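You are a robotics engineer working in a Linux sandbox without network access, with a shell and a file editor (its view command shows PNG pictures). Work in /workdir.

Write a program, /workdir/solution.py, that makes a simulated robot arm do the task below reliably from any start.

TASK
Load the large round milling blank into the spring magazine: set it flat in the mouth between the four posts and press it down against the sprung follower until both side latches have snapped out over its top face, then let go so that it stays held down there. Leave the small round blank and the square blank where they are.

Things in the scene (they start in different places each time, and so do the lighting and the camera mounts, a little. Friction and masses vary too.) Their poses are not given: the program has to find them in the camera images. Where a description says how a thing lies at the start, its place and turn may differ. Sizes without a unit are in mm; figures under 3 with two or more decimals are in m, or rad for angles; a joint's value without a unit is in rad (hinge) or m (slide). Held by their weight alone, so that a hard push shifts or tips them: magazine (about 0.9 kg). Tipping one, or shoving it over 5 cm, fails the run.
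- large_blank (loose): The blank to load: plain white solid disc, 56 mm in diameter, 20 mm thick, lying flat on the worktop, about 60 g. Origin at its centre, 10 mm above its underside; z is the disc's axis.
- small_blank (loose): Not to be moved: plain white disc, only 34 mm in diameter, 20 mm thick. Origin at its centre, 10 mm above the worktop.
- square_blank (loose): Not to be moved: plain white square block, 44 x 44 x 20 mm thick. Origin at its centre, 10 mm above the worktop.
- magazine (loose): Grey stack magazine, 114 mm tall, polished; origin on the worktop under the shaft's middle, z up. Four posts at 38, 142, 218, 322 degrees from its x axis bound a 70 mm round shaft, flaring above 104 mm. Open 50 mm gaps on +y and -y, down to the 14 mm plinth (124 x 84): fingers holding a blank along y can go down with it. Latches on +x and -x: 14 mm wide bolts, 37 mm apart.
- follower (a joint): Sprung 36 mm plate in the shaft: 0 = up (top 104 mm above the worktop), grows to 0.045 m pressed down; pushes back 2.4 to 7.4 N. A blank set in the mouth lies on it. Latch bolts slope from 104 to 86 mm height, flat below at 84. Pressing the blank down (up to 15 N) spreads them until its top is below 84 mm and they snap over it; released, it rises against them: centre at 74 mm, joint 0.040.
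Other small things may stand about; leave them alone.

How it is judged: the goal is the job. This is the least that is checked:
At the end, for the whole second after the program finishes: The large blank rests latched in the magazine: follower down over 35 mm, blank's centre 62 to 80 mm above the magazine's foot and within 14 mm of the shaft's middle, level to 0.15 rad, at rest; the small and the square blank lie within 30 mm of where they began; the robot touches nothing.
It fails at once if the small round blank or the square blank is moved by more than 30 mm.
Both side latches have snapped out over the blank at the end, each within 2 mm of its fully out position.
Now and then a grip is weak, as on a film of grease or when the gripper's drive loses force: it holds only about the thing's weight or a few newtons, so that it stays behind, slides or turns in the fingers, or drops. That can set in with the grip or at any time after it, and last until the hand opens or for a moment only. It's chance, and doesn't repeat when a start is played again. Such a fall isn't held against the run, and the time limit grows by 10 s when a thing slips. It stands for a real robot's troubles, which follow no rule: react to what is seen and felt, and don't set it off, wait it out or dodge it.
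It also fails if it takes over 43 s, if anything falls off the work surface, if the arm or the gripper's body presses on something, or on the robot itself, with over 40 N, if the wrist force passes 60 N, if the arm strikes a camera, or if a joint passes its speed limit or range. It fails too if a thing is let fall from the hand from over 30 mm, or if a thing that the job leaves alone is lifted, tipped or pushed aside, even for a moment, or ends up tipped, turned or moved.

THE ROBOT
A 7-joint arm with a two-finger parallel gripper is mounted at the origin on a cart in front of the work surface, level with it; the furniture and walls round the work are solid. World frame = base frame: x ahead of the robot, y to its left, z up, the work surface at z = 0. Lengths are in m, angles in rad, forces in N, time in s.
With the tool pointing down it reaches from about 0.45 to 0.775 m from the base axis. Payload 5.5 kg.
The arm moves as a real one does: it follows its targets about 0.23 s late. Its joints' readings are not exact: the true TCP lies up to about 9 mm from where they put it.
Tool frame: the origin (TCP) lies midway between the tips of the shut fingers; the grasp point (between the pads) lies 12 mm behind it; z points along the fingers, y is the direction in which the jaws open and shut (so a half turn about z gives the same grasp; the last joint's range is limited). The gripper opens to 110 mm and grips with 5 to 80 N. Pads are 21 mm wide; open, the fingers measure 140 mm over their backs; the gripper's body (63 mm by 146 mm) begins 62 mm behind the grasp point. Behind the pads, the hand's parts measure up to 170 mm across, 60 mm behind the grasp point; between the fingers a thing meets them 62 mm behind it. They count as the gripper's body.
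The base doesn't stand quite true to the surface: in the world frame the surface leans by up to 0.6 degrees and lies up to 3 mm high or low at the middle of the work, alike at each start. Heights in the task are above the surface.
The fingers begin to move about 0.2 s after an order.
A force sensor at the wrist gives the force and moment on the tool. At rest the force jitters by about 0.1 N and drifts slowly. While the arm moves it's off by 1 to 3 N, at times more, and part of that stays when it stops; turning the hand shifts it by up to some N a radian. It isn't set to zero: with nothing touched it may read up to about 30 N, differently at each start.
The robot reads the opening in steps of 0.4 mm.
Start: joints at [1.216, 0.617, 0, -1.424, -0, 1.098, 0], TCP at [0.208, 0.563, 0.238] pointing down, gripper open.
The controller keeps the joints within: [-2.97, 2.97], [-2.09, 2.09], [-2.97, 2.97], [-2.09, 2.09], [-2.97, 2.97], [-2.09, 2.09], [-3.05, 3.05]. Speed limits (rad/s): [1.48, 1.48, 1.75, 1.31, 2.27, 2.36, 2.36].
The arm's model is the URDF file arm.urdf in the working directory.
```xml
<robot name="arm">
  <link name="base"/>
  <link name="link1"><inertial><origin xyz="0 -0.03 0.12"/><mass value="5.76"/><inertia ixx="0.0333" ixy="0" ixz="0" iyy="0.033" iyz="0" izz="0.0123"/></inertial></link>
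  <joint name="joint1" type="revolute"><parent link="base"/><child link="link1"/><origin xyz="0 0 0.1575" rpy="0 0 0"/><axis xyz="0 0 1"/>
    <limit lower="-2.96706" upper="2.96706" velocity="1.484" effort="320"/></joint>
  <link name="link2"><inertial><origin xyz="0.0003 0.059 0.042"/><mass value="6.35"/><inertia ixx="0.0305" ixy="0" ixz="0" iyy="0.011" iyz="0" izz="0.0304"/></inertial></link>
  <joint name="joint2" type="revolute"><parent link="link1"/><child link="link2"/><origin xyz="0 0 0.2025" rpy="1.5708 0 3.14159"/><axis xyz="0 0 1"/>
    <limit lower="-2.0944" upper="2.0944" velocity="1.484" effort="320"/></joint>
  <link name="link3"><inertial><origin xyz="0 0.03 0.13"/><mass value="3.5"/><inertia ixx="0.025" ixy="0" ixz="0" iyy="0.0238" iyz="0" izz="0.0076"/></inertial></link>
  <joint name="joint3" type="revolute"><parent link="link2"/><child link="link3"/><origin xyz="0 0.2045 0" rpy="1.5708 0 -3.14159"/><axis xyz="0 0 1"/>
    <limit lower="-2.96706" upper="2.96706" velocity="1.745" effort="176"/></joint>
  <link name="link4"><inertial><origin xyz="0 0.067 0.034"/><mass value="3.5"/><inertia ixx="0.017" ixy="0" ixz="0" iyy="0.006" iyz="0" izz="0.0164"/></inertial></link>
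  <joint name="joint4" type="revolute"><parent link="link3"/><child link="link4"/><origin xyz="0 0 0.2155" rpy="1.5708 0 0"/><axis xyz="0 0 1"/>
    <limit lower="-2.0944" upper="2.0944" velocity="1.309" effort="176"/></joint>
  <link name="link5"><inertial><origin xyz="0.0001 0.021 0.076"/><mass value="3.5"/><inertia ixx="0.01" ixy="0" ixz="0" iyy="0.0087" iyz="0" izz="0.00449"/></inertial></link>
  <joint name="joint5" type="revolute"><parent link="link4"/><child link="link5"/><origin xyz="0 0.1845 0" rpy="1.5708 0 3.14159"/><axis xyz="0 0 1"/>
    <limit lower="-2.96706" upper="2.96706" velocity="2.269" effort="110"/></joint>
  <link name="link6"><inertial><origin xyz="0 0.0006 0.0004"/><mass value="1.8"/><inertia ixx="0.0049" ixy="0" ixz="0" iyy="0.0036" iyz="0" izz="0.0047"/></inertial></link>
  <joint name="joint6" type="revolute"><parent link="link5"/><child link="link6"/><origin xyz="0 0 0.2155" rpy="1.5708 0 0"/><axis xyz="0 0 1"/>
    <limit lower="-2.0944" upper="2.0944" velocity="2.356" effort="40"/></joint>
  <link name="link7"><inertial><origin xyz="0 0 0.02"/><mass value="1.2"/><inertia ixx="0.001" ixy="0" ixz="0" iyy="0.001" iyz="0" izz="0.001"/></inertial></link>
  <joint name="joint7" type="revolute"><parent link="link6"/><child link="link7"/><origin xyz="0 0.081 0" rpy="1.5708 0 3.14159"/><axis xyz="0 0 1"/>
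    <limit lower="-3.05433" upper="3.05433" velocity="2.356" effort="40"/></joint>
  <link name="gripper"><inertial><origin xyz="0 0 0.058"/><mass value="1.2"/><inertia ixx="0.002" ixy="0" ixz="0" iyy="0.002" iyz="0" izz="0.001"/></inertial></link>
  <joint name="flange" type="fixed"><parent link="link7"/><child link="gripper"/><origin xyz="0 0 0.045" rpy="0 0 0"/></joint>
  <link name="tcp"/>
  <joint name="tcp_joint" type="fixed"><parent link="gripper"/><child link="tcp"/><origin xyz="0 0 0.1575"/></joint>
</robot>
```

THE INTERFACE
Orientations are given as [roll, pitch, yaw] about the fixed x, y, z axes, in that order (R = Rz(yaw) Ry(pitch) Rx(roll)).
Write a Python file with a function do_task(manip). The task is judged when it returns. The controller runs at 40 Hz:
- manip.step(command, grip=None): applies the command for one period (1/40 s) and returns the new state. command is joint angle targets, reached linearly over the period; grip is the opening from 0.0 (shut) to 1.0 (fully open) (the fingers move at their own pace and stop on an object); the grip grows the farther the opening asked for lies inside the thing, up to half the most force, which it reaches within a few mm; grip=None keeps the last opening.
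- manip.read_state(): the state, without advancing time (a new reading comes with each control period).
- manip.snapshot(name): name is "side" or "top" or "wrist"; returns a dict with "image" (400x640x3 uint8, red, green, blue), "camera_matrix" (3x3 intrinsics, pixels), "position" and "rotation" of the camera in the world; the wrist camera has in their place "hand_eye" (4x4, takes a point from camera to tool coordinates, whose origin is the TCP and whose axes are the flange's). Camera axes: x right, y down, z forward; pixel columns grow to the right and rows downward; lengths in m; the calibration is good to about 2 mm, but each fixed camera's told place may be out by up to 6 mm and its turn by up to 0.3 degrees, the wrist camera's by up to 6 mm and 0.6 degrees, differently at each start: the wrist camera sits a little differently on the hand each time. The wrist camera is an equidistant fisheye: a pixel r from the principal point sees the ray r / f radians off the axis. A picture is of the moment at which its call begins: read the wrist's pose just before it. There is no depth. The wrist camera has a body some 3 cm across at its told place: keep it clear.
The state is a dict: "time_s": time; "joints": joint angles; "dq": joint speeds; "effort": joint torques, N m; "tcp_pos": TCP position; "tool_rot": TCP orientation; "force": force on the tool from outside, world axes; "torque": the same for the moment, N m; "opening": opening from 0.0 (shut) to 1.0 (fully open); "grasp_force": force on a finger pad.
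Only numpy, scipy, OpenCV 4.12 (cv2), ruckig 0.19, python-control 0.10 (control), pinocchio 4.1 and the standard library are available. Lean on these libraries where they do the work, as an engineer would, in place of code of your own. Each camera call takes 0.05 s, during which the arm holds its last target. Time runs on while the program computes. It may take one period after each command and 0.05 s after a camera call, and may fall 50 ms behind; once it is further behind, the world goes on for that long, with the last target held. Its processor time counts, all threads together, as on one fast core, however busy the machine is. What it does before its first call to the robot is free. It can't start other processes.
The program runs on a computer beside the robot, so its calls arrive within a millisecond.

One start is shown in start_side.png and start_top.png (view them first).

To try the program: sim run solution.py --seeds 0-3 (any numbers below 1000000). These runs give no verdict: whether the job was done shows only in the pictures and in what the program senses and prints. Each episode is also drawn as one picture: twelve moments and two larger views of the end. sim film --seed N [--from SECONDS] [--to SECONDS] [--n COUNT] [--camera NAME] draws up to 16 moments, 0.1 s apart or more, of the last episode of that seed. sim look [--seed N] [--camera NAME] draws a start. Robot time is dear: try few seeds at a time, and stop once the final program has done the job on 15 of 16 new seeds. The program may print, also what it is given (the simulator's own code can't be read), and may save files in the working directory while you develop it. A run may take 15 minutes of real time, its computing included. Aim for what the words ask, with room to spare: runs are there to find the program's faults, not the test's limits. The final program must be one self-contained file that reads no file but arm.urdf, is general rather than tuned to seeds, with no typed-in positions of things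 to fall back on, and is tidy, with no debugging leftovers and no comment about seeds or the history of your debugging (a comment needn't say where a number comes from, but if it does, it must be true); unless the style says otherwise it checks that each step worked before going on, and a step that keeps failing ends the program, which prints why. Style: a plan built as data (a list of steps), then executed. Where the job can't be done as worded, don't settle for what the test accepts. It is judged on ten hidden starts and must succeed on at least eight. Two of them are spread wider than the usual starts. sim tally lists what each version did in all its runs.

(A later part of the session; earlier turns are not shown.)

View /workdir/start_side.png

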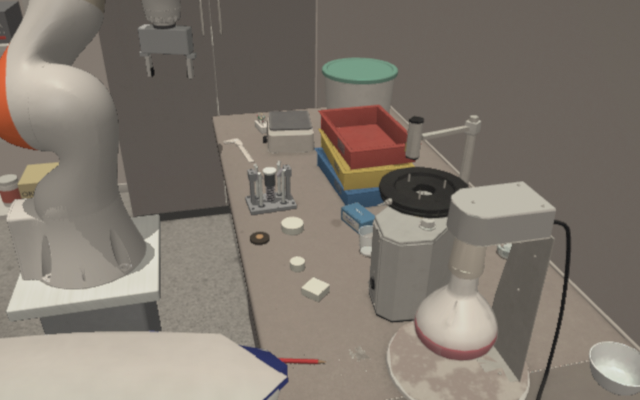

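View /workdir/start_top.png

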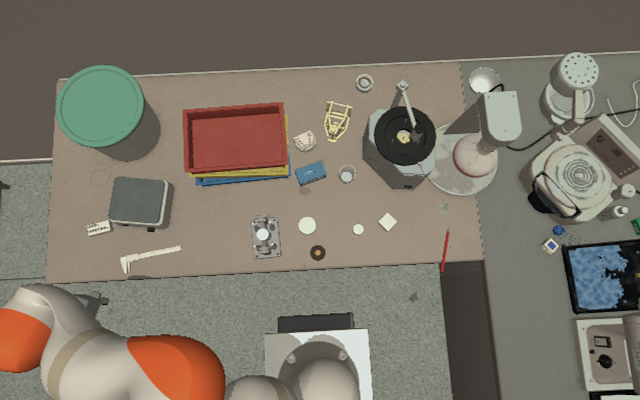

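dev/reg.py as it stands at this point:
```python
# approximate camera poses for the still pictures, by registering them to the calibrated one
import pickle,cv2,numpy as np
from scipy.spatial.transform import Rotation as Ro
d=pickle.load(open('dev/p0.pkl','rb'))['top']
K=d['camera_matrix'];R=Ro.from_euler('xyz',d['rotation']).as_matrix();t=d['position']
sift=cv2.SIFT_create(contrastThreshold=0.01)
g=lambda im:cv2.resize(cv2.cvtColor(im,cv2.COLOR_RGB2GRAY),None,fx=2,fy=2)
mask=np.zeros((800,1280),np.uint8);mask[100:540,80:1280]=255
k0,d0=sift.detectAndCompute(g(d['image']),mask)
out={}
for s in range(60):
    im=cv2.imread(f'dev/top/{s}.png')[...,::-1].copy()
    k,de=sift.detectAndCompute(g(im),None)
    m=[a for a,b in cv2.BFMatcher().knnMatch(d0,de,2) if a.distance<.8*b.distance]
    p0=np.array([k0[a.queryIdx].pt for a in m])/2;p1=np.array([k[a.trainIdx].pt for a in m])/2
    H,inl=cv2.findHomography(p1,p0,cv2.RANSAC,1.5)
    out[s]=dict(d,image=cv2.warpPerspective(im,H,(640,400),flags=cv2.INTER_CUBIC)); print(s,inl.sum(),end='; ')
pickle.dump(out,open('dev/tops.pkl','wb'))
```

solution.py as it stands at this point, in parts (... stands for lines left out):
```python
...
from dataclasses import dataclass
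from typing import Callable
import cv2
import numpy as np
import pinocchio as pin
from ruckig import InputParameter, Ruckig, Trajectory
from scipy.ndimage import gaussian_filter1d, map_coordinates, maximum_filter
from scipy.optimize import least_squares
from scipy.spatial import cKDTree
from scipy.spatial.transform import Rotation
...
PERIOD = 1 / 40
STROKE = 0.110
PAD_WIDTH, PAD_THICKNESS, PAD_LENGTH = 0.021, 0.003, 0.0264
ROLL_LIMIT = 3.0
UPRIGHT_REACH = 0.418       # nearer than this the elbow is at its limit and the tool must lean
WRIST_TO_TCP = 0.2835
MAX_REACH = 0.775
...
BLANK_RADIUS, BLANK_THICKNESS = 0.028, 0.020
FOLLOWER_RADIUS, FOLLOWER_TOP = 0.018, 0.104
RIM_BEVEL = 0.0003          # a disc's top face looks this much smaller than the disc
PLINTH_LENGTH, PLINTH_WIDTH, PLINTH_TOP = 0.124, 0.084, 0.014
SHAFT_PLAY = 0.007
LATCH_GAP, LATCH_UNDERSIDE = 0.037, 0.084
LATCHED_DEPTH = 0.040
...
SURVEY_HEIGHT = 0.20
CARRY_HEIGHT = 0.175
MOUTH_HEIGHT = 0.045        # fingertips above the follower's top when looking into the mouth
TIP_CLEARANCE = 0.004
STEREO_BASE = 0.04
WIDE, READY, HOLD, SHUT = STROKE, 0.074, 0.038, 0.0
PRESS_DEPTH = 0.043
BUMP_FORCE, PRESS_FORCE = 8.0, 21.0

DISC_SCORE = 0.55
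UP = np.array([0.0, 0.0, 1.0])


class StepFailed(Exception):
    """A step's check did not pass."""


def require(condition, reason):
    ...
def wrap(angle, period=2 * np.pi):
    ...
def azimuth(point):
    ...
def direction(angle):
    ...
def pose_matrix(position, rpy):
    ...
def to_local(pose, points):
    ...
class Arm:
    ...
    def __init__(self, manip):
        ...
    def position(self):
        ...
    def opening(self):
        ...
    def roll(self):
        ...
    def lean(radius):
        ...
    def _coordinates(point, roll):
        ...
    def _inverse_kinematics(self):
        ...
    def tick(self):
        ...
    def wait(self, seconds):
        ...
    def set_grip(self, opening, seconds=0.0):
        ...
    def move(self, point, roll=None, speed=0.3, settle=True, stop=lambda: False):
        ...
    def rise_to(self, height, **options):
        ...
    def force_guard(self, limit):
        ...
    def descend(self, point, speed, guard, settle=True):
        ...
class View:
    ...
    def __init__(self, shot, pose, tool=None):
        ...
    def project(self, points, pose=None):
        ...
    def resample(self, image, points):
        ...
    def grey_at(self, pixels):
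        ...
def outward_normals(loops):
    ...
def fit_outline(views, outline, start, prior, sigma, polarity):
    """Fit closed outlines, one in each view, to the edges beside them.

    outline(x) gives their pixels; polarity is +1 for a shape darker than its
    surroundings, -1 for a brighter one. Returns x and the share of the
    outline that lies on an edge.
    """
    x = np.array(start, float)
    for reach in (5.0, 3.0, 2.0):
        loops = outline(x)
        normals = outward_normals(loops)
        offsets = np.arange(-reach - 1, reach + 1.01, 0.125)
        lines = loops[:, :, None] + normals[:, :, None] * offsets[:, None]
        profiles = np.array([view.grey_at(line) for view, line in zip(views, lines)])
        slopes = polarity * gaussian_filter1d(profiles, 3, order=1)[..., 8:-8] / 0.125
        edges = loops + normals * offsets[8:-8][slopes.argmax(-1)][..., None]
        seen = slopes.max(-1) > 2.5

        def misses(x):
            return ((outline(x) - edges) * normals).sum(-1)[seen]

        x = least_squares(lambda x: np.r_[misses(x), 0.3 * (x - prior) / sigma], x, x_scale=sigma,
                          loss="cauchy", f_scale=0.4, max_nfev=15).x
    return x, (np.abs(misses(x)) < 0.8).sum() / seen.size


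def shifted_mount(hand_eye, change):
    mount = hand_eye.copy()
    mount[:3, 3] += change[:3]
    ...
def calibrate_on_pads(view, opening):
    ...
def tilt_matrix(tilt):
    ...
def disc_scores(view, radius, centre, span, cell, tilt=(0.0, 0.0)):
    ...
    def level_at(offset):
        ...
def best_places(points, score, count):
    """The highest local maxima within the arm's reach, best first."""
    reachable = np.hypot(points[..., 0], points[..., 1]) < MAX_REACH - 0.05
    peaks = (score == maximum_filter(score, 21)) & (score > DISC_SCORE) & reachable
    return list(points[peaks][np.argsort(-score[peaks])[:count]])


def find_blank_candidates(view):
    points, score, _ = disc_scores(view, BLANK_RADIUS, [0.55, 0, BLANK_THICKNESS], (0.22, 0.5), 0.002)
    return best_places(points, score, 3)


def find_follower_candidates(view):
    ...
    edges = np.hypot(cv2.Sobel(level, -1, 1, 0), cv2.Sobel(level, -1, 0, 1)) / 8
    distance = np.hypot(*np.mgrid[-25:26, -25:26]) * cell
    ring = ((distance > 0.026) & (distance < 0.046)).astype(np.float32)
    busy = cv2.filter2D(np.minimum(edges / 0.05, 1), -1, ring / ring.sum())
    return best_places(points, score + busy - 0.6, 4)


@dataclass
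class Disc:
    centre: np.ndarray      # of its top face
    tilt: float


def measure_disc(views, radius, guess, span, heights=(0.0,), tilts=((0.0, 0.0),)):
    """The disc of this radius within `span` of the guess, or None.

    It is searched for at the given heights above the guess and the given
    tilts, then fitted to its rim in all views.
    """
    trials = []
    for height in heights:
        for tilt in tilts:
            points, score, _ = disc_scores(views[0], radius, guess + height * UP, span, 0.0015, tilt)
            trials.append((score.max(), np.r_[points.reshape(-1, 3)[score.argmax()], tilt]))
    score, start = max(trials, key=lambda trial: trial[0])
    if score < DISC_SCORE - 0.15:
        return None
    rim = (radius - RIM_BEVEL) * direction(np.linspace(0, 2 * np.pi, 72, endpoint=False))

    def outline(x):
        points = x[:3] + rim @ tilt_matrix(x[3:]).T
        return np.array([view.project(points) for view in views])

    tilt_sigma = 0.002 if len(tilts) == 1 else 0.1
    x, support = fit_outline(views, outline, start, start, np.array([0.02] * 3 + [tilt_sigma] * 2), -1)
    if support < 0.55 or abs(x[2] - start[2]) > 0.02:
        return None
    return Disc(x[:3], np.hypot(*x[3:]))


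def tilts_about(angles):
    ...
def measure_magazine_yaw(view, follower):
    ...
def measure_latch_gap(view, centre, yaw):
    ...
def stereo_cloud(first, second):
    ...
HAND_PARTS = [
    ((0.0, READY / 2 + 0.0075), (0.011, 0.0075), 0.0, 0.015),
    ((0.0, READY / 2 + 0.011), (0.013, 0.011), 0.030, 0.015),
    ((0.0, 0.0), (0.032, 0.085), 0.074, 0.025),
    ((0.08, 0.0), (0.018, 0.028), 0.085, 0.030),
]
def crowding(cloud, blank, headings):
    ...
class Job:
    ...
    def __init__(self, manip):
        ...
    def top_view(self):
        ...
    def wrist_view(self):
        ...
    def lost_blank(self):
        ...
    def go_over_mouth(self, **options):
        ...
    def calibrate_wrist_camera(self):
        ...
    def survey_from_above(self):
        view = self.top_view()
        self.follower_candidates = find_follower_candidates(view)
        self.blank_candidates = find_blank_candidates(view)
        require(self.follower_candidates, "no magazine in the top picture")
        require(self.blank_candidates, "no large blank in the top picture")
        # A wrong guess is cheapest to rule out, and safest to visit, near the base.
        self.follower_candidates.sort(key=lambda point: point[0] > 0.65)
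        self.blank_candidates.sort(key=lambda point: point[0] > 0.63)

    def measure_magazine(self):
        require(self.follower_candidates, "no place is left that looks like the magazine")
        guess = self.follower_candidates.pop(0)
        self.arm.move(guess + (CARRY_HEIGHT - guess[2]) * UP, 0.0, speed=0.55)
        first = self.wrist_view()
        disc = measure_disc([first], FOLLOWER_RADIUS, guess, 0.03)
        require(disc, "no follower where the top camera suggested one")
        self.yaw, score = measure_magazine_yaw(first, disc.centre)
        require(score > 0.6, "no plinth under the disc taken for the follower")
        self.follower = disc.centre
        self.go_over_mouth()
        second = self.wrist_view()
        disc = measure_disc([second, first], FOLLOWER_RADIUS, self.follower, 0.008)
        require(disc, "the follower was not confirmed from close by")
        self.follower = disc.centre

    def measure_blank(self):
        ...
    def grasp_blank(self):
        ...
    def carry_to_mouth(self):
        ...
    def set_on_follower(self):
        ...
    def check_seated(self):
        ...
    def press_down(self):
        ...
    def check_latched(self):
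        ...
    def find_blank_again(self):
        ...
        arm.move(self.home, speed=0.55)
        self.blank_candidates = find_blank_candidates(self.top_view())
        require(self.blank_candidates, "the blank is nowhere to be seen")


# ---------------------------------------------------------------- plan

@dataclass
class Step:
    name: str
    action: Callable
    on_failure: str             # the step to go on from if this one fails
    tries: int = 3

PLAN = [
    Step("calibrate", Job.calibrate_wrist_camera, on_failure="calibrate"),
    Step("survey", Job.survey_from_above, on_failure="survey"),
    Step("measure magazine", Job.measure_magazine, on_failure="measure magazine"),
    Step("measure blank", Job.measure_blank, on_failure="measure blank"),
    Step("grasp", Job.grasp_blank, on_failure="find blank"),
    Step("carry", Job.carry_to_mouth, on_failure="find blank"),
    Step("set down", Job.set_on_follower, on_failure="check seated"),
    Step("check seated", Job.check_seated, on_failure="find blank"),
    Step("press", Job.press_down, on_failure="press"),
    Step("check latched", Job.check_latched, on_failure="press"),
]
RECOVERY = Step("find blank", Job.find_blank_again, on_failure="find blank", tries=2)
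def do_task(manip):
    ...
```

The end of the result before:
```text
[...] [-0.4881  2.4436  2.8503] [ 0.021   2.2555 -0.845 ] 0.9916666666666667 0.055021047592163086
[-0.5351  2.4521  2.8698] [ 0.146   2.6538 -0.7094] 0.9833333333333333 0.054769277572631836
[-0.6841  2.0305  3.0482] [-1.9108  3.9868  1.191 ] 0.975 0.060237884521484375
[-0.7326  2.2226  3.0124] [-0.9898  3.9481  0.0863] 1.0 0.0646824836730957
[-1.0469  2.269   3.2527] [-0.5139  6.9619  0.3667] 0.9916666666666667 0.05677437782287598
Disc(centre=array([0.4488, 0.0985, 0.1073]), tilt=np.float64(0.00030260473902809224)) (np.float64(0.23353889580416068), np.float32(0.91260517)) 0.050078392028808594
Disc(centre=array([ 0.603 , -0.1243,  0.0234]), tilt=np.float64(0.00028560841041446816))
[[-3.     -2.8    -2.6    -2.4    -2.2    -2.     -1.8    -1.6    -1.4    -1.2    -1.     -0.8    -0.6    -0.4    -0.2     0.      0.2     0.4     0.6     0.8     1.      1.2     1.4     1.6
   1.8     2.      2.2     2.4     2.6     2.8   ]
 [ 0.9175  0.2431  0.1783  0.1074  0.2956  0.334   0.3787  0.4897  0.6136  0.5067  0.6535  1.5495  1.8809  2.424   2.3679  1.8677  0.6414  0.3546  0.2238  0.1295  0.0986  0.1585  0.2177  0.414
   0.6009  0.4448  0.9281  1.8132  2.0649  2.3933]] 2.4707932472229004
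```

```bash
cd /workdir; python3 - <<'E'
s=open('solution.py').read()
s=s.replace('''        x = least_squares(lambda x: np.r_[misses(x), 0.3 * (x - prior) / sigma], x, x_scale=sigma,
                          loss="cauchy", f_scale=0.4, max_nfev=15).x
''','''        def residuals(x):
            miss = misses(x) / 0.4
            cauchy = np.sign(miss) * np.sqrt(np.log1p(miss ** 2))    # stray edges count little
            return np.r_[cauchy, (x - prior) / sigma]

        x = least_squares(residuals, x, x_scale=sigma, ftol=1e-4, max_nfev=20).x
''')
a=s.index('def find_blank_candidates'); b=s.index('@dataclass\nclass Disc')
s=s[:a]+'''def bright_discs(view, radius, height):
    """disc_scores over the space ahead of the arm, marked down where no brighter than the worktop."""
    points, score, level = disc_scores(view, radius, [0.55, 0, height], (0.22, 0.5), TOP_CELL)
    size = round(1.4 * radius / TOP_CELL)
    brightness = cv2.blur(level, (size, size)) - np.median(level)
    return points, score - 0.4 * np.clip(1 - brightness / 0.25, 0, 1), level


def find_blank_candidates(view):
    points, score, _ = bright_discs(view, BLANK_RADIUS, BLANK_THICKNESS)
    return best_places(points, score, 3)


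def find_follower_candidates(view):
    """Bright discs of the follower's size amid the busy edges of posts and latches."""
    points, score, level = bright_discs(view, FOLLOWER_RADIUS, FOLLOWER_TOP)
    edges = np.hypot(cv2.Sobel(level, -1, 1, 0), cv2.Sobel(level, -1, 0, 1)) / 8
    distance = np.hypot(*np.mgrid[-25:26, -25:26]) * TOP_CELL
    ring = ((distance > 0.026) & (distance < 0.046)).astype(np.float32)
    busy = cv2.filter2D(np.minimum(edges / 0.05, 1), -1, ring / ring.sum())
    return best_places(points, score + busy - 0.6, 3)


'''+s[b:]
s=s.replace("DISC_SCORE = 0.55\n","TOP_CELL = 0.002\nDISC_SCORE = 0.4\n").replace("DISC_SCORE - 0.15","DISC_SCORE")
a=s.index('        # A wrong guess is cheapest'); b=s.index('\n    def measure_magazine(self)')
s=s[:a]+s[b:]
open('solution.py','w').write(s)
E
cat > dev/o2.py <<'E'
import sys; sys.path.insert(0,'.')
import solution as S
from solution import *
import pickle,time
bp=S.best_places
def spy(points,score,n):
    o=bp(points,score,n); print([(p[:2].round(3).tolist(),round(float(score[(points==p).all(-1)][0]),2)) for p in o[:2]],end=' | '); return o
S.best_places=spy
for s,c in pickle.load(open('dev/tops.pkl','rb')).items():
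    t=time.time();v=View(c,pose_matrix(c['position'],c['rotation'])); print(s,end=' '); find_blank_candidates(v); f=find_follower_candidates(v); print([round(float(measure_magazine_yaw(v,p)[1]),2) for p in f],round(time.time()-t,2))
E
python3 dev/o2.py; python3 -m cProfile -s cumtime dev/o1.py | grep -E "Disc|solution.py|compute|query" | cut -c1-200
```

```text
0 [([0.51, -0.072], 0.91), ([0.64, -0.108], 0.47)] | [([0.48, 0.322], 0.98), ([0.604, -0.1], 0.57)] | [0.78, 0.31, 0.4] 2.33
1 [([0.452, -0.136], 0.92)] | [([0.508, 0.262], 1.03), ([0.722, 0.014], 0.76)] | [0.81, 0.44, 0.21] 0.7
2 [([0.548, -0.05], 0.92), ([0.64, -0.116], 0.45)] | [([0.522, 0.184], 1.0), ([0.724, 0.004], 0.75)] | [0.72, 0.42, 0.41] 0.33
3 [([0.484, 0.004], 0.93)] | [([0.452, 0.198], 1.03), ([0.722, 0.016], 0.57)] | [0.74, 0.36, 0.46] 0.42
4 [([0.384, -0.254], 0.94)] | [([0.458, 0.236], 1.05), ([0.72, 0.014], 0.56)] | [0.8, 0.38] 0.41
5 [([0.53, -0.216], 0.92)] | [([0.448, 0.206], 1.0), ([0.72, 0.012], 0.7)] | [0.82, 0.42] 0.5
6 [([0.402, -0.13], 0.92)] | [([0.512, 0.118], 1.0), ([0.72, 0.016], 0.66)] | [0.73, 0.36, 0.13] 0.43
7 [([0.48, -0.102], 0.91)] | [([0.51, 0.258], 1.04), ([0.722, 0.018], 0.71)] | [0.81, 0.43, 0.19] 0.38
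8 [([0.392, -0.238], 0.94)] | [([0.466, 0.25], 1.09), ([0.72, 0.018], 0.55)] | [0.84, 0.41, 0.25] 0.37
9 [([0.596, -0.124], 0.91)] | [([0.448, 0.102], 1.11), ([0.718, 0.014], 0.75)] | [0.7, 0.41, 0.35] 0.4
10 [([0.576, -0.104], 0.94), ([0.498, -0.252], 0.45)] | [([0.476, 0.224], 0.89), ([0.722, 0.018], 0.65)] | [0.61, 0.38, 0.41] 0.45
11 [([0.502, -0.06], 0.93), ([0.458, -0.14], 0.49)] | [([0.432, 0.128], 0.99), ([0.724, 0.006], 0.63)] | [0.66, 0.42, 0.35] 0.46
12 [([0.528, -0.218], 0.93)] | [([0.416, 0.186], 0.99), ([0.722, 0.018], 0.71)] | [0.83, 0.44, 0.51] 0.41
13 [([0.45, -0.18], 0.94), ([0.412, 0.02], 0.52)] | [([0.428, 0.202], 0.98), ([0.62, -0.082], 0.6)] | [0.67, 0.21, 0.39] 0.34
14 [([0.444, -0.08], 0.93)] | [([0.436, 0.304], 1.02), ([0.612, -0.114], 0.58)] | [0.76, 0.22, 0.49] 0.38
15 [([0.43, -0.088], 0.94)] | [([0.434, 0.202], 0.99), ([0.72, 0.016], 0.66)] | [0.76, 0.41] 0.4
16 [([0.452, -0.35], 0.93)] | [([0.526, 0.118], 1.06), ([0.722, 0.014], 0.8)] | [0.74, 0.38, 0.25] 0.41
17 [([0.458, 0.004], 0.91)] | [([0.484, 0.28], 0.98), ([0.614, -0.084], 0.67)] | [0.79, 0.2, 0.38] 0.4
18 [([0.56, -0.108], 0.89), ([0.448, -0.12], 0.41)] | [([0.522, 0.248], 0.97), ([0.72, 0.01], 0.56)] | [0.8, 0.43, 0.28] 0.36
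19 [([0.518, -0.254], 0.92)] | [([0.506, 0.262], 0.95), ([0.722, 0.016], 0.6)] | [0.75, 0.37, 0.22] 0.32
20 [([0.49, -0.208], 0.93), ([0.428, -0.266], 0.59)] | [([0.516, 0.22], 1.06), ([0.42, -0.252], 0.56)] | [0.67, 0.22, 0.24] 0.37
21 [([0.482, -0.12], 0.92)] | [([0.508, 0.3], 1.0), ([0.724, 0.018], 0.8)] | [0.78, 0.45, 0.17] 0.3
22 [([0.418, -0.032], 0.95)] | [([0.47, 0.106], 1.16), ([0.724, 0.016], 0.61)] | [0.84, 0.38, 0.29] 0.3
23 [([0.448, 0.092], 0.79), ([0.652, -0.126], 0.74)] | [([0.51, 0.178], 1.06), ([0.614, -0.114], 0.68)] | [0.73, 0.3, 0.15] 0.4
24 [([0.522, -0.192], 0.94)] | [([0.482, 0.21], 1.05), ([0.724, 0.016], 0.6)] | [0.79, 0.45] 0.4
25 [([0.486, -0.112], 0.91), ([0.622, -0.102], 0.52)] | [([0.512, 0.202], 1.08), ([0.722, 0.016], 0.78)] | [0.68, 0.4, 0.43] 0.43
26 [([0.432, 0.038], 0.93)] | [([0.49, 0.178], 1.04), ([0.72, 0.016], 0.57)] | [0.73, 0.41, 0.46] 0.37
27 [([0.38, -0.282], 0.92)] | [([0.476, 0.304], 1.03), ([0.722, 0.014], 0.76)] | [0.82, 0.43, 0.21] 0.32
28 [([0.51, -0.102], 0.93)] | [([0.516, 0.216], 1.04), ([0.72, 0.014], 0.78)] | [0.79, 0.43, 0.21] 0.29
29 [([0.442, 0.078], 0.93)] | [([0.502, 0.256], 1.0), ([0.722, 0.014], 0.54)] | [0.79, 0.36, 0.49] 0.3
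30 [([0.392, -0.144], 0.92), ([0.482, 0.004], 0.52)] | [([0.424, 0.176], 0.98), ([0.722, 0.016], 0.95)] | [0.62, 0.46, 0.48] 0.31
31 [([0.506, 0.038], 0.9)] | [([0.502, 0.16], 1.1), ([0.724, 0.016], 0.8)] | [0.87, 0.43, 0.25] 0.35
32 [([0.404, -0.164], 0.92)] | [([0.504, 0.122], 1.03), ([0.722, 0.016], 0.69)] | [0.79, 0.41, 0.13] 0.3
33 [([0.55, -0.044], 0.94)] | [([0.474, 0.168], 1.04), ([0.722, 0.012], 0.88)] | [0.72, 0.47, 0.14] 0.32
34 [([0.508, -0.078], 0.93)] | [([0.524, 0.148], 1.07), ([0.722, 0.014], 0.7)] | [0.76, 0.39, 0.19] 0.32
35 [([0.422, -0.302], 0.91)] | [([0.434, 0.336], 0.95), ([0.582, -0.118], 0.5)] | [0.84, 0.16] 0.44
36 [([0.422, -0.008], 0.92)] | [([0.41, 0.136], 1.04), ([0.72, 0.014], 0.71)] | [0.69, 0.37, 0.28] 0.41
37 [([0.424, -0.012], 0.92)] | [([0.454, 0.202], 1.06), ([0.612, -0.116], 0.48)] | [0.81, 0.19, 0.15] 0.33
38 [([0.512, -0.252], 0.91)] | [([0.462, 0.15], 1.02), ([0.72, 0.016], 0.55)] | [0.76, 0.39, 0.09] 0.33
39 [([0.474, -0.052], 0.95)] | [([0.474, 0.252], 1.01), ([0.72, 0.012], 0.5)] | [0.79, 0.43] 0.3
40 [([0.482, -0.142], 0.92)] | [([0.478, 0.196], 0.98), ([0.582, -0.108], 0.55)] | [0.78, 0.21, 0.4] 0.34
41 [([0.538, 0.102], 0.92), ([0.486, -0.074], 0.47)] | [([0.446, 0.346], 1.04), ([0.606, -0.098], 0.5)] | [0.81, 0.22, 0.27] 0.3
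42 [([0.536, -0.174], 0.92)] | [([0.508, 0.11], 1.1), ([0.72, 0.012], 0.67)] | [0.73, 0.38, 0.28] 0.29
43 [([0.578, -0.138], 0.93)] | [([0.416, 0.242], 1.02), ([0.724, 0.02], 0.62)] | [0.77, 0.51, 0.3] 0.29
44 [([0.446, 0.13], 0.92), ([0.612, -0.11], 0.51)] | [([0.426, 0.258], 1.08), ([0.722, 0.014], 0.86)] | [0.71, 0.55, 0.3] 0.29
45 [([0.436, -0.326], 0.91), ([0.46, -0.14], 0.55)] | [([0.414, 0.298], 0.98), ([0.724, 0.006], 0.71)] | [0.64, 0.41, 0.38] 0.3
46 [([0.486, -0.26], 0.92)] | [([0.416, 0.242], 1.06), ([0.718, 0.016], 0.71)] | [0.8, 0.37, 0.24] 0.31
47 [([0.506, -0.35], 0.92)] | [([0.462, 0.236], 1.02), ([0.72, 0.012], 0.65)] | [0.78, 0.41, 0.22] 0.3
48 [([0.468, -0.27], 0.91)] | [([0.458, 0.344], 1.04), ([0.722, 0.014], 0.82)] | [0.83, 0.38, 0.22] 0.32
49 [([0.486, -0.042], 0.88)] | [([0.51, 0.13], 1.03), ([0.72, 0.016], 0.67)] | [0.72, 0.38, 0.2] 0.3
50 [([0.446, -0.042], 0.93), ([0.6, -0.118], 0.6)] | [([0.51, 0.324], 1.02), ([0.568, -0.112], 0.63)] | [0.71, 0.24, 0.42] 0.3
51 [([0.416, -0.088], 0.89)] | [([0.524, 0.168], 1.03), ([0.72, 0.018], 0.55)] | [0.83, 0.51] 0.31
52 [([0.45, -0.172], 0.94), ([0.626, -0.092], 0.89)] | [([0.434, 0.298], 1.03), ([0.592, -0.084], 0.7)] | [0.64, 0.26, 0.25] 0.29
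53 [([0.514, -0.246], 0.91)] | [([0.504, 0.244], 1.06), ([0.72, 0.014], 0.75)] | [0.72, 0.43, 0.17] 0.35
54 [([0.552, -0.142], 0.93)] | [([0.518, 0.148], 1.0), ([0.724, 0.016], 0.55)] | [0.75, 0.37] 0.28
55 [([0.46, 0.024], 0.91)] | [([0.474, 0.328], 1.01), ([0.718, 0.016], 0.78)] | [0.79, 0.39, 0.5] 0.34
56 [([0.45, -0.192], 0.93), ([0.606, -0.09], 0.7)] | [([0.49, 0.188], 1.06), ([0.72, 0.014], 0.79)] | [0.69, 0.5, 0.29] 0.3
57 [([0.502, -0.322], 0.92)] | [([0.438, 0.266], 1.01), ([0.72, 0.018], 0.64)] | [0.76, 0.45, 0.49] 0.3
58 [([0.512, -0.208], 0.93), ([0.666, -0.132], 0.45)] | [([0.42, 0.27], 0.98), ([0.722, 0.016], 0.64)] | [0.71, 0.35, 0.21] 0.3
59 [([0.516, -0.222], 0.93)] | [([0.422, 0.262], 1.01), ([0.72, 0.02], 0.47)] | [0.82, 0.49, 0.24] 0.29
Disc(centre=array([0.5117, 0.1759, 0.1095]), tilt=np.float64(0.00032338952867199826)) (np.float64(-0.2623549192766988), np.float32(0.95212597)) 0.06134748458862305
Disc(centre=array([0.5117, 0.1762, 0.1091]), tilt=np.float64(0.00035574830521122323)) (np.float64(-0.2618393227137473), np.float32(0.7731265)) 0.056694984436035156
Disc(centre=array([0.5117, 0.1773, 0.1122]), tilt=np.float64(0.0009397009177594799)) (np.float64(-0.25991827427643616), np.float32(0.7593743)) 0.09981060028076172
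Disc(centre=array([0.5122, 0.1761, 0.1087]), tilt=np.float64(0.00032655203584309485)) (np.float64(-0.2622020158310907), np.float32(0.80920035)) 0.06387901306152344
Disc(centre=array([0.4537, 0.0886, 0.0235]), tilt=np.float64(0.00013017708258343693))
Disc(centre=array([0.4549, 0.0881, 0.0234]), tilt=np.float64(9.562452530627713e-05))
Disc(centre=array([0.4544, 0.0888, 0.0241]), tilt=np.float64(9.138076043896113e-05))
Disc(centre=array([0.4535, 0.089 , 0.0249]), tilt=np.float64(0.00011761883305250587))
Disc(centre=array([0.449 , 0.0985, 0.1072]), tilt=np.float64(0.0001632322592109499)) (np.float64(0.23343827282152307), np.float32(0.9074578)) 0.08344864845275879
Disc(centre=array([ 0.6024, -0.1241,  0.0229]), tilt=np.float64(0.00016715851862060828))
        1    1.172    1.172    1.814    1.814 solution.py:411(stereo_cloud)
     2290    0.281    0.000    0.874    0.000 solution.py:201(project)
        1    0.000    0.000    0.701    0.701 solution.py:1(<module>)
       10    0.031    0.003    0.688    0.069 solution.py:263(calibrate_on_pads)
       20    0.017    0.001    0.664    0.033 solution.py:226(fit_outline)
     2291    0.592    0.000    0.592    0.000 solution.py:82(to_local)
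       10    0.001    0.000    0.417    0.042 solution.py:352(measure_disc)
     2062    0.028    0.000    0.268    0.000 solution.py:247(residuals)
     2082    0.014    0.000    0.179    0.000 solution.py:244(misses)
       17    0.000    0.000    0.176    0.010 solution.py:210(resample)
       21    0.001    0.000    0.168    0.008 solution.py:195(__init__)
      113    0.001    0.000    0.165    0.001 solution.py:215(grey_at)
        3    0.004    0.001    0.122    0.041 solution.py:430(<genexpr>)
        5    0.033    0.007    0.102    0.020 solution.py:385(measure_magazine_yaw)
     1073    0.020    0.000    0.081    0.000 solution.py:368(outline)
       10    0.014    0.001    0.078    0.008 solution.py:293(disc_scores)
     1069    0.002    0.000    0.073    0.000 solution.py:284(<lambda>)
        1    0.057    0.057    0.057    0.057 {method 'compute' of 'cv2.StereoMatcher' objects}
        1    0.017    0.017    0.055    0.055 solution.py:449(crowding)
      960    0.003    0.000    0.048    0.000 solution.py:310(<genexpr>)
      720    0.004    0.000    0.045    0.000 solution.py:303(level_at)
     1079    0.032    0.000    0.034    0.000 solution.py:256(shifted_mount)
     1083    0.024    0.000    0.024    0.000 solution.py:289(tilt_matrix)
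       70    0.003    0.000    0.015    0.000 solution.py:219(outward_normals)
      319    0.007    0.000    0.008    0.000 _numdiff.py:147(_compute_absolute_step)
      259    0.005    0.000    0.007    0.000 lapack.py:1025(_compute_lwork)
       60    0.001    0.000    0.003    0.000 solution.py:71(direction)
      319    0.001    0.000    0.002    0.000 common.py:590(compute_grad)
       11    0.001    0.000    0.002    0.000 solution.py:75(pose_matrix)
        6    0.000    0.000    0.000    0.000 solution.py:67(azimuth)
        1    0.000    0.000    0.000    0.000 solution.py:88(Arm)
        1    0.000    0.000    0.000    0.000 solution.py:474(Job)
       10    0.000    0.000    0.000    0.000 solution.py:363(<lambda>)
        1    0.000    0.000    0.000    0.000 solution.py:659(Step)
        1    0.000    0.000    0.000    0.000 solution.py:192(View)
        1    0.000    0.000    0.000    0.000 solution.py:346(Disc)
        1    0.000    0.000    0.000    0.000 solution.py:54(StepFailed)
```

```bash
cd /workdir; python3 - <<'E'
s=open('solution.py').read()
s=s.replace('''    return best_places(points, score + busy - 0.6, 3)
''','''    places = best_places(points, score + busy - 0.6, 3)
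    return sorted(places, key=lambda place: -measure_magazine_yaw(view, place)[1])
''').replace("amid the busy edges of posts and latches.","amid busy edges, those over a plinth first.")
open('solution.py','w').write(s)
E
cat > dev/go.sh <<'E'
cd /workdir; cat solution.py dev/wrap.py > dev/run.py; sim run dev/run.py --seeds $1
E
cat > dev/show.py <<'E'
import pickle,sys,glob,cv2,numpy as np
fn=sys.argv[1] if len(sys.argv)>1 else sorted(glob.glob('dev/rec/*'))[-1]
d=pickle.load(open(fn,'rb'));im=[]
for p in d['pics']:
    i=p['image'][...,::-1].copy();cv2.putText(i,f"{p['step']} {p['st']['time_s']:.1f}",(5,390),0,.6,(0,255,0),2);im.append(i)
im=im[1:]
while len(im)%3: im.append(im[0]*0)
cv2.imwrite('m.png',np.vstack([np.hstack(im[i:i+3]) for i in range(0,len(im),3)]))
if len(sys.argv)>2 or len(sys.argv)==1:
  L=[l for l in d['log'] if l['step']=='press']
  for l in L[::4]: print(round(l['time_s'],2),round((l['tcp_pos'][2]-d['blank'][2])*1e3,1),(l['force']-L[0]['force']).round(1))
E
bash dev/go.sh 23; python3 dev/show.py
```

View /workdir/m.png

```text
seed 23: ran (25.21 s, 0.56 s of it while the program computed)
  peaks (forces smoothed over 0.04 s; joint_speed as a share of its limit): {'wrist_N': 13.47, 'joint_speed': 0.8}
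  printed:
    [0.0] calibrate 
          calibrate_on_pads (array([-1.2,  0.5,  6. ]), np.float64(1.0))
    [0.2] survey 
          measure_magazine_yaw [-0.265  0.762]
          measure_magazine_yaw [-0.707  0.297]
          measure_magazine_yaw [1.113 0.143]
    [0.5] measure magazine 
          measure_disc ((array([511.8, 175.8, 109.8]), np.float64(0.001)), np.float64(0.88))
          measure_magazine_yaw [-0.263  0.941]
          measure_disc ((array([511.8, 175.8, 110. ]), np.float64(0.001)), np.float64(0.9))
    [3.9] measure blank 
          measure_disc ((array([454.7,  88.6,  23.7]), np.float64(0.0)), np.float64(0.97))
          crowding [1.  0.9 1.7 2.2 1.9 2.1 2.  2.1 1.4 1.1 1.3 2.6 2.6 2.7 2.6 2.2 1.9]
    [7.9] grasp roll 2.9
          measure_disc ((array([454.3,  89.4,  24.2]), np.float64(0.0)), np.float64(0.99))
    [12.0] carry 
    [15.4] set down 
          measure_disc ((array([511.7, 175.8, 166.6]), np.float64(0.002)), np.float64(0.89))
    [17.2] check seated 
          measure_disc ((array([511.8, 175.9, 128. ]), np.float64(0.0)), np.float64(0.96))
    [18.2] press 
    [23.8] check latched 
          measure_disc ((array([512. , 176. ,  87.9]), np.float64(0.0)), np.float64(0.79))
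          measure_latch_gap 36.8
    The blank is latched in the magazine.
    dev/rec/1799220159375224462.pkl
seed 23 drawn, picture: /workdir/pics/film_4_23.png
1 run
18.2 26.5 [0. 0. 0.]
18.3 26.7 [-0.  -0.1 -0.2]
18.4 26.9 [-0.1 -0.  -0.1]
18.5 26.9 [-0.1 -0.1 -0.2]
18.6 26.9 [-0.  -0.1  0.1]
18.7 26.9 [-0.1 -0.  -0.1]
18.8 26.9 [-0.1 -0.1 -0.1]
18.9 26.7 [-0.1 -0.1  0.5]
19.0 24.6 [-0.1 -0.2  0.8]
19.1 19.6 [ 0.3 -0.6  0.5]
19.2 13.2 [-0.2 -0.1  0.2]
19.3 8.3 [ 0.1 -0.2 -0.3]
19.4 5.4 [ 0.2  0.1 -0.4]
19.5 3.1 [ 0.1 -0.1  0.3]
19.6 0.6 [-0.3 -0.4  2.2]
19.7 -2.1 [-0.8 -0.1  2. ]
19.8 -5.0 [-0.8 -0.   2.2]
19.9 -7.9 [-0.6  0.4  5.1]
20.0 -10.8 [-0.5  0.   5.4]
20.1 -13.8 [-1.4  0.4  6.4]
20.2 -16.7 [-2.6 -0.5 17.2]
20.3 -19.7 [0.6 0.1 4.1]
20.4 -22.7 [0.6 0.1 5.4]
20.5 -25.7 [0.6 0.5 5.8]
20.6 -28.7 [0.2 0.8 5.3]
20.7 -31.7 [-0.1  0.7  5.7]
20.8 -34.1 [0.4 1.3 6.1]
20.9 -35.7 [0.3 1.1 6.5]
21.0 -36.8 [0.3 1.  6.6]
21.1 -37.7 [0.3 1.  6.8]
21.2 -38.6 [-0.3  0.8  5.8]
21.3 -39.4 [-0.3  0.7  6.3]
21.4 -40.2 [-0.2  0.7  6.2]
21.5 -41.0 [-0.1  0.9  6.4]
21.6 -41.8 [-0.4  0.8  6.2]
21.7 -42.3 [-0.3  0.9  6.4]
21.8 -42.6 [-0.2  0.9  6.2]
21.9 -42.7 [-0.2  0.7  6.4]
22.0 -42.6 [-0.5  0.8  6.3]
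22.1 -41.7 [-0.3  0.4  6.2]
22.2 -40.3 [-1.   0.9  5.9]
22.3 -38.8 [-0.6  0.7  5.8]
22.4 -37.8 [-0.   0.2 -0.2]
22.5 -36.0 [-0.4 -0.2 -0.6]
22.6 -31.8 [-0.3  0.1 -0.9]
22.7 -25.8 [-0.4  0.6 -0.1]
22.8 -18.7 [-0.8  0.   0.5]
22.9 -11.2 [ 0.4 -0.2  0. ]
23.0 -4.0 [-0.5 -0.3  1.1]
23.1 1.0 [ 0.1 -0.8  0.8]
23.2 3.9 [ 0.4 -0.7 -0.1]
23.3 7.2 [ 0.5 -0.6 -0.5]
23.4 12.5 [ 0.1 -0.1  0.2]
23.5 18.4 [ 0.1 -0.4  0.6]
23.6 22.7 [0.  0.3 0.7]
23.7 24.9 [-0.1 -0.2  0.3]
23.8 26.0 [ 0.  -0.1  0. ]
```

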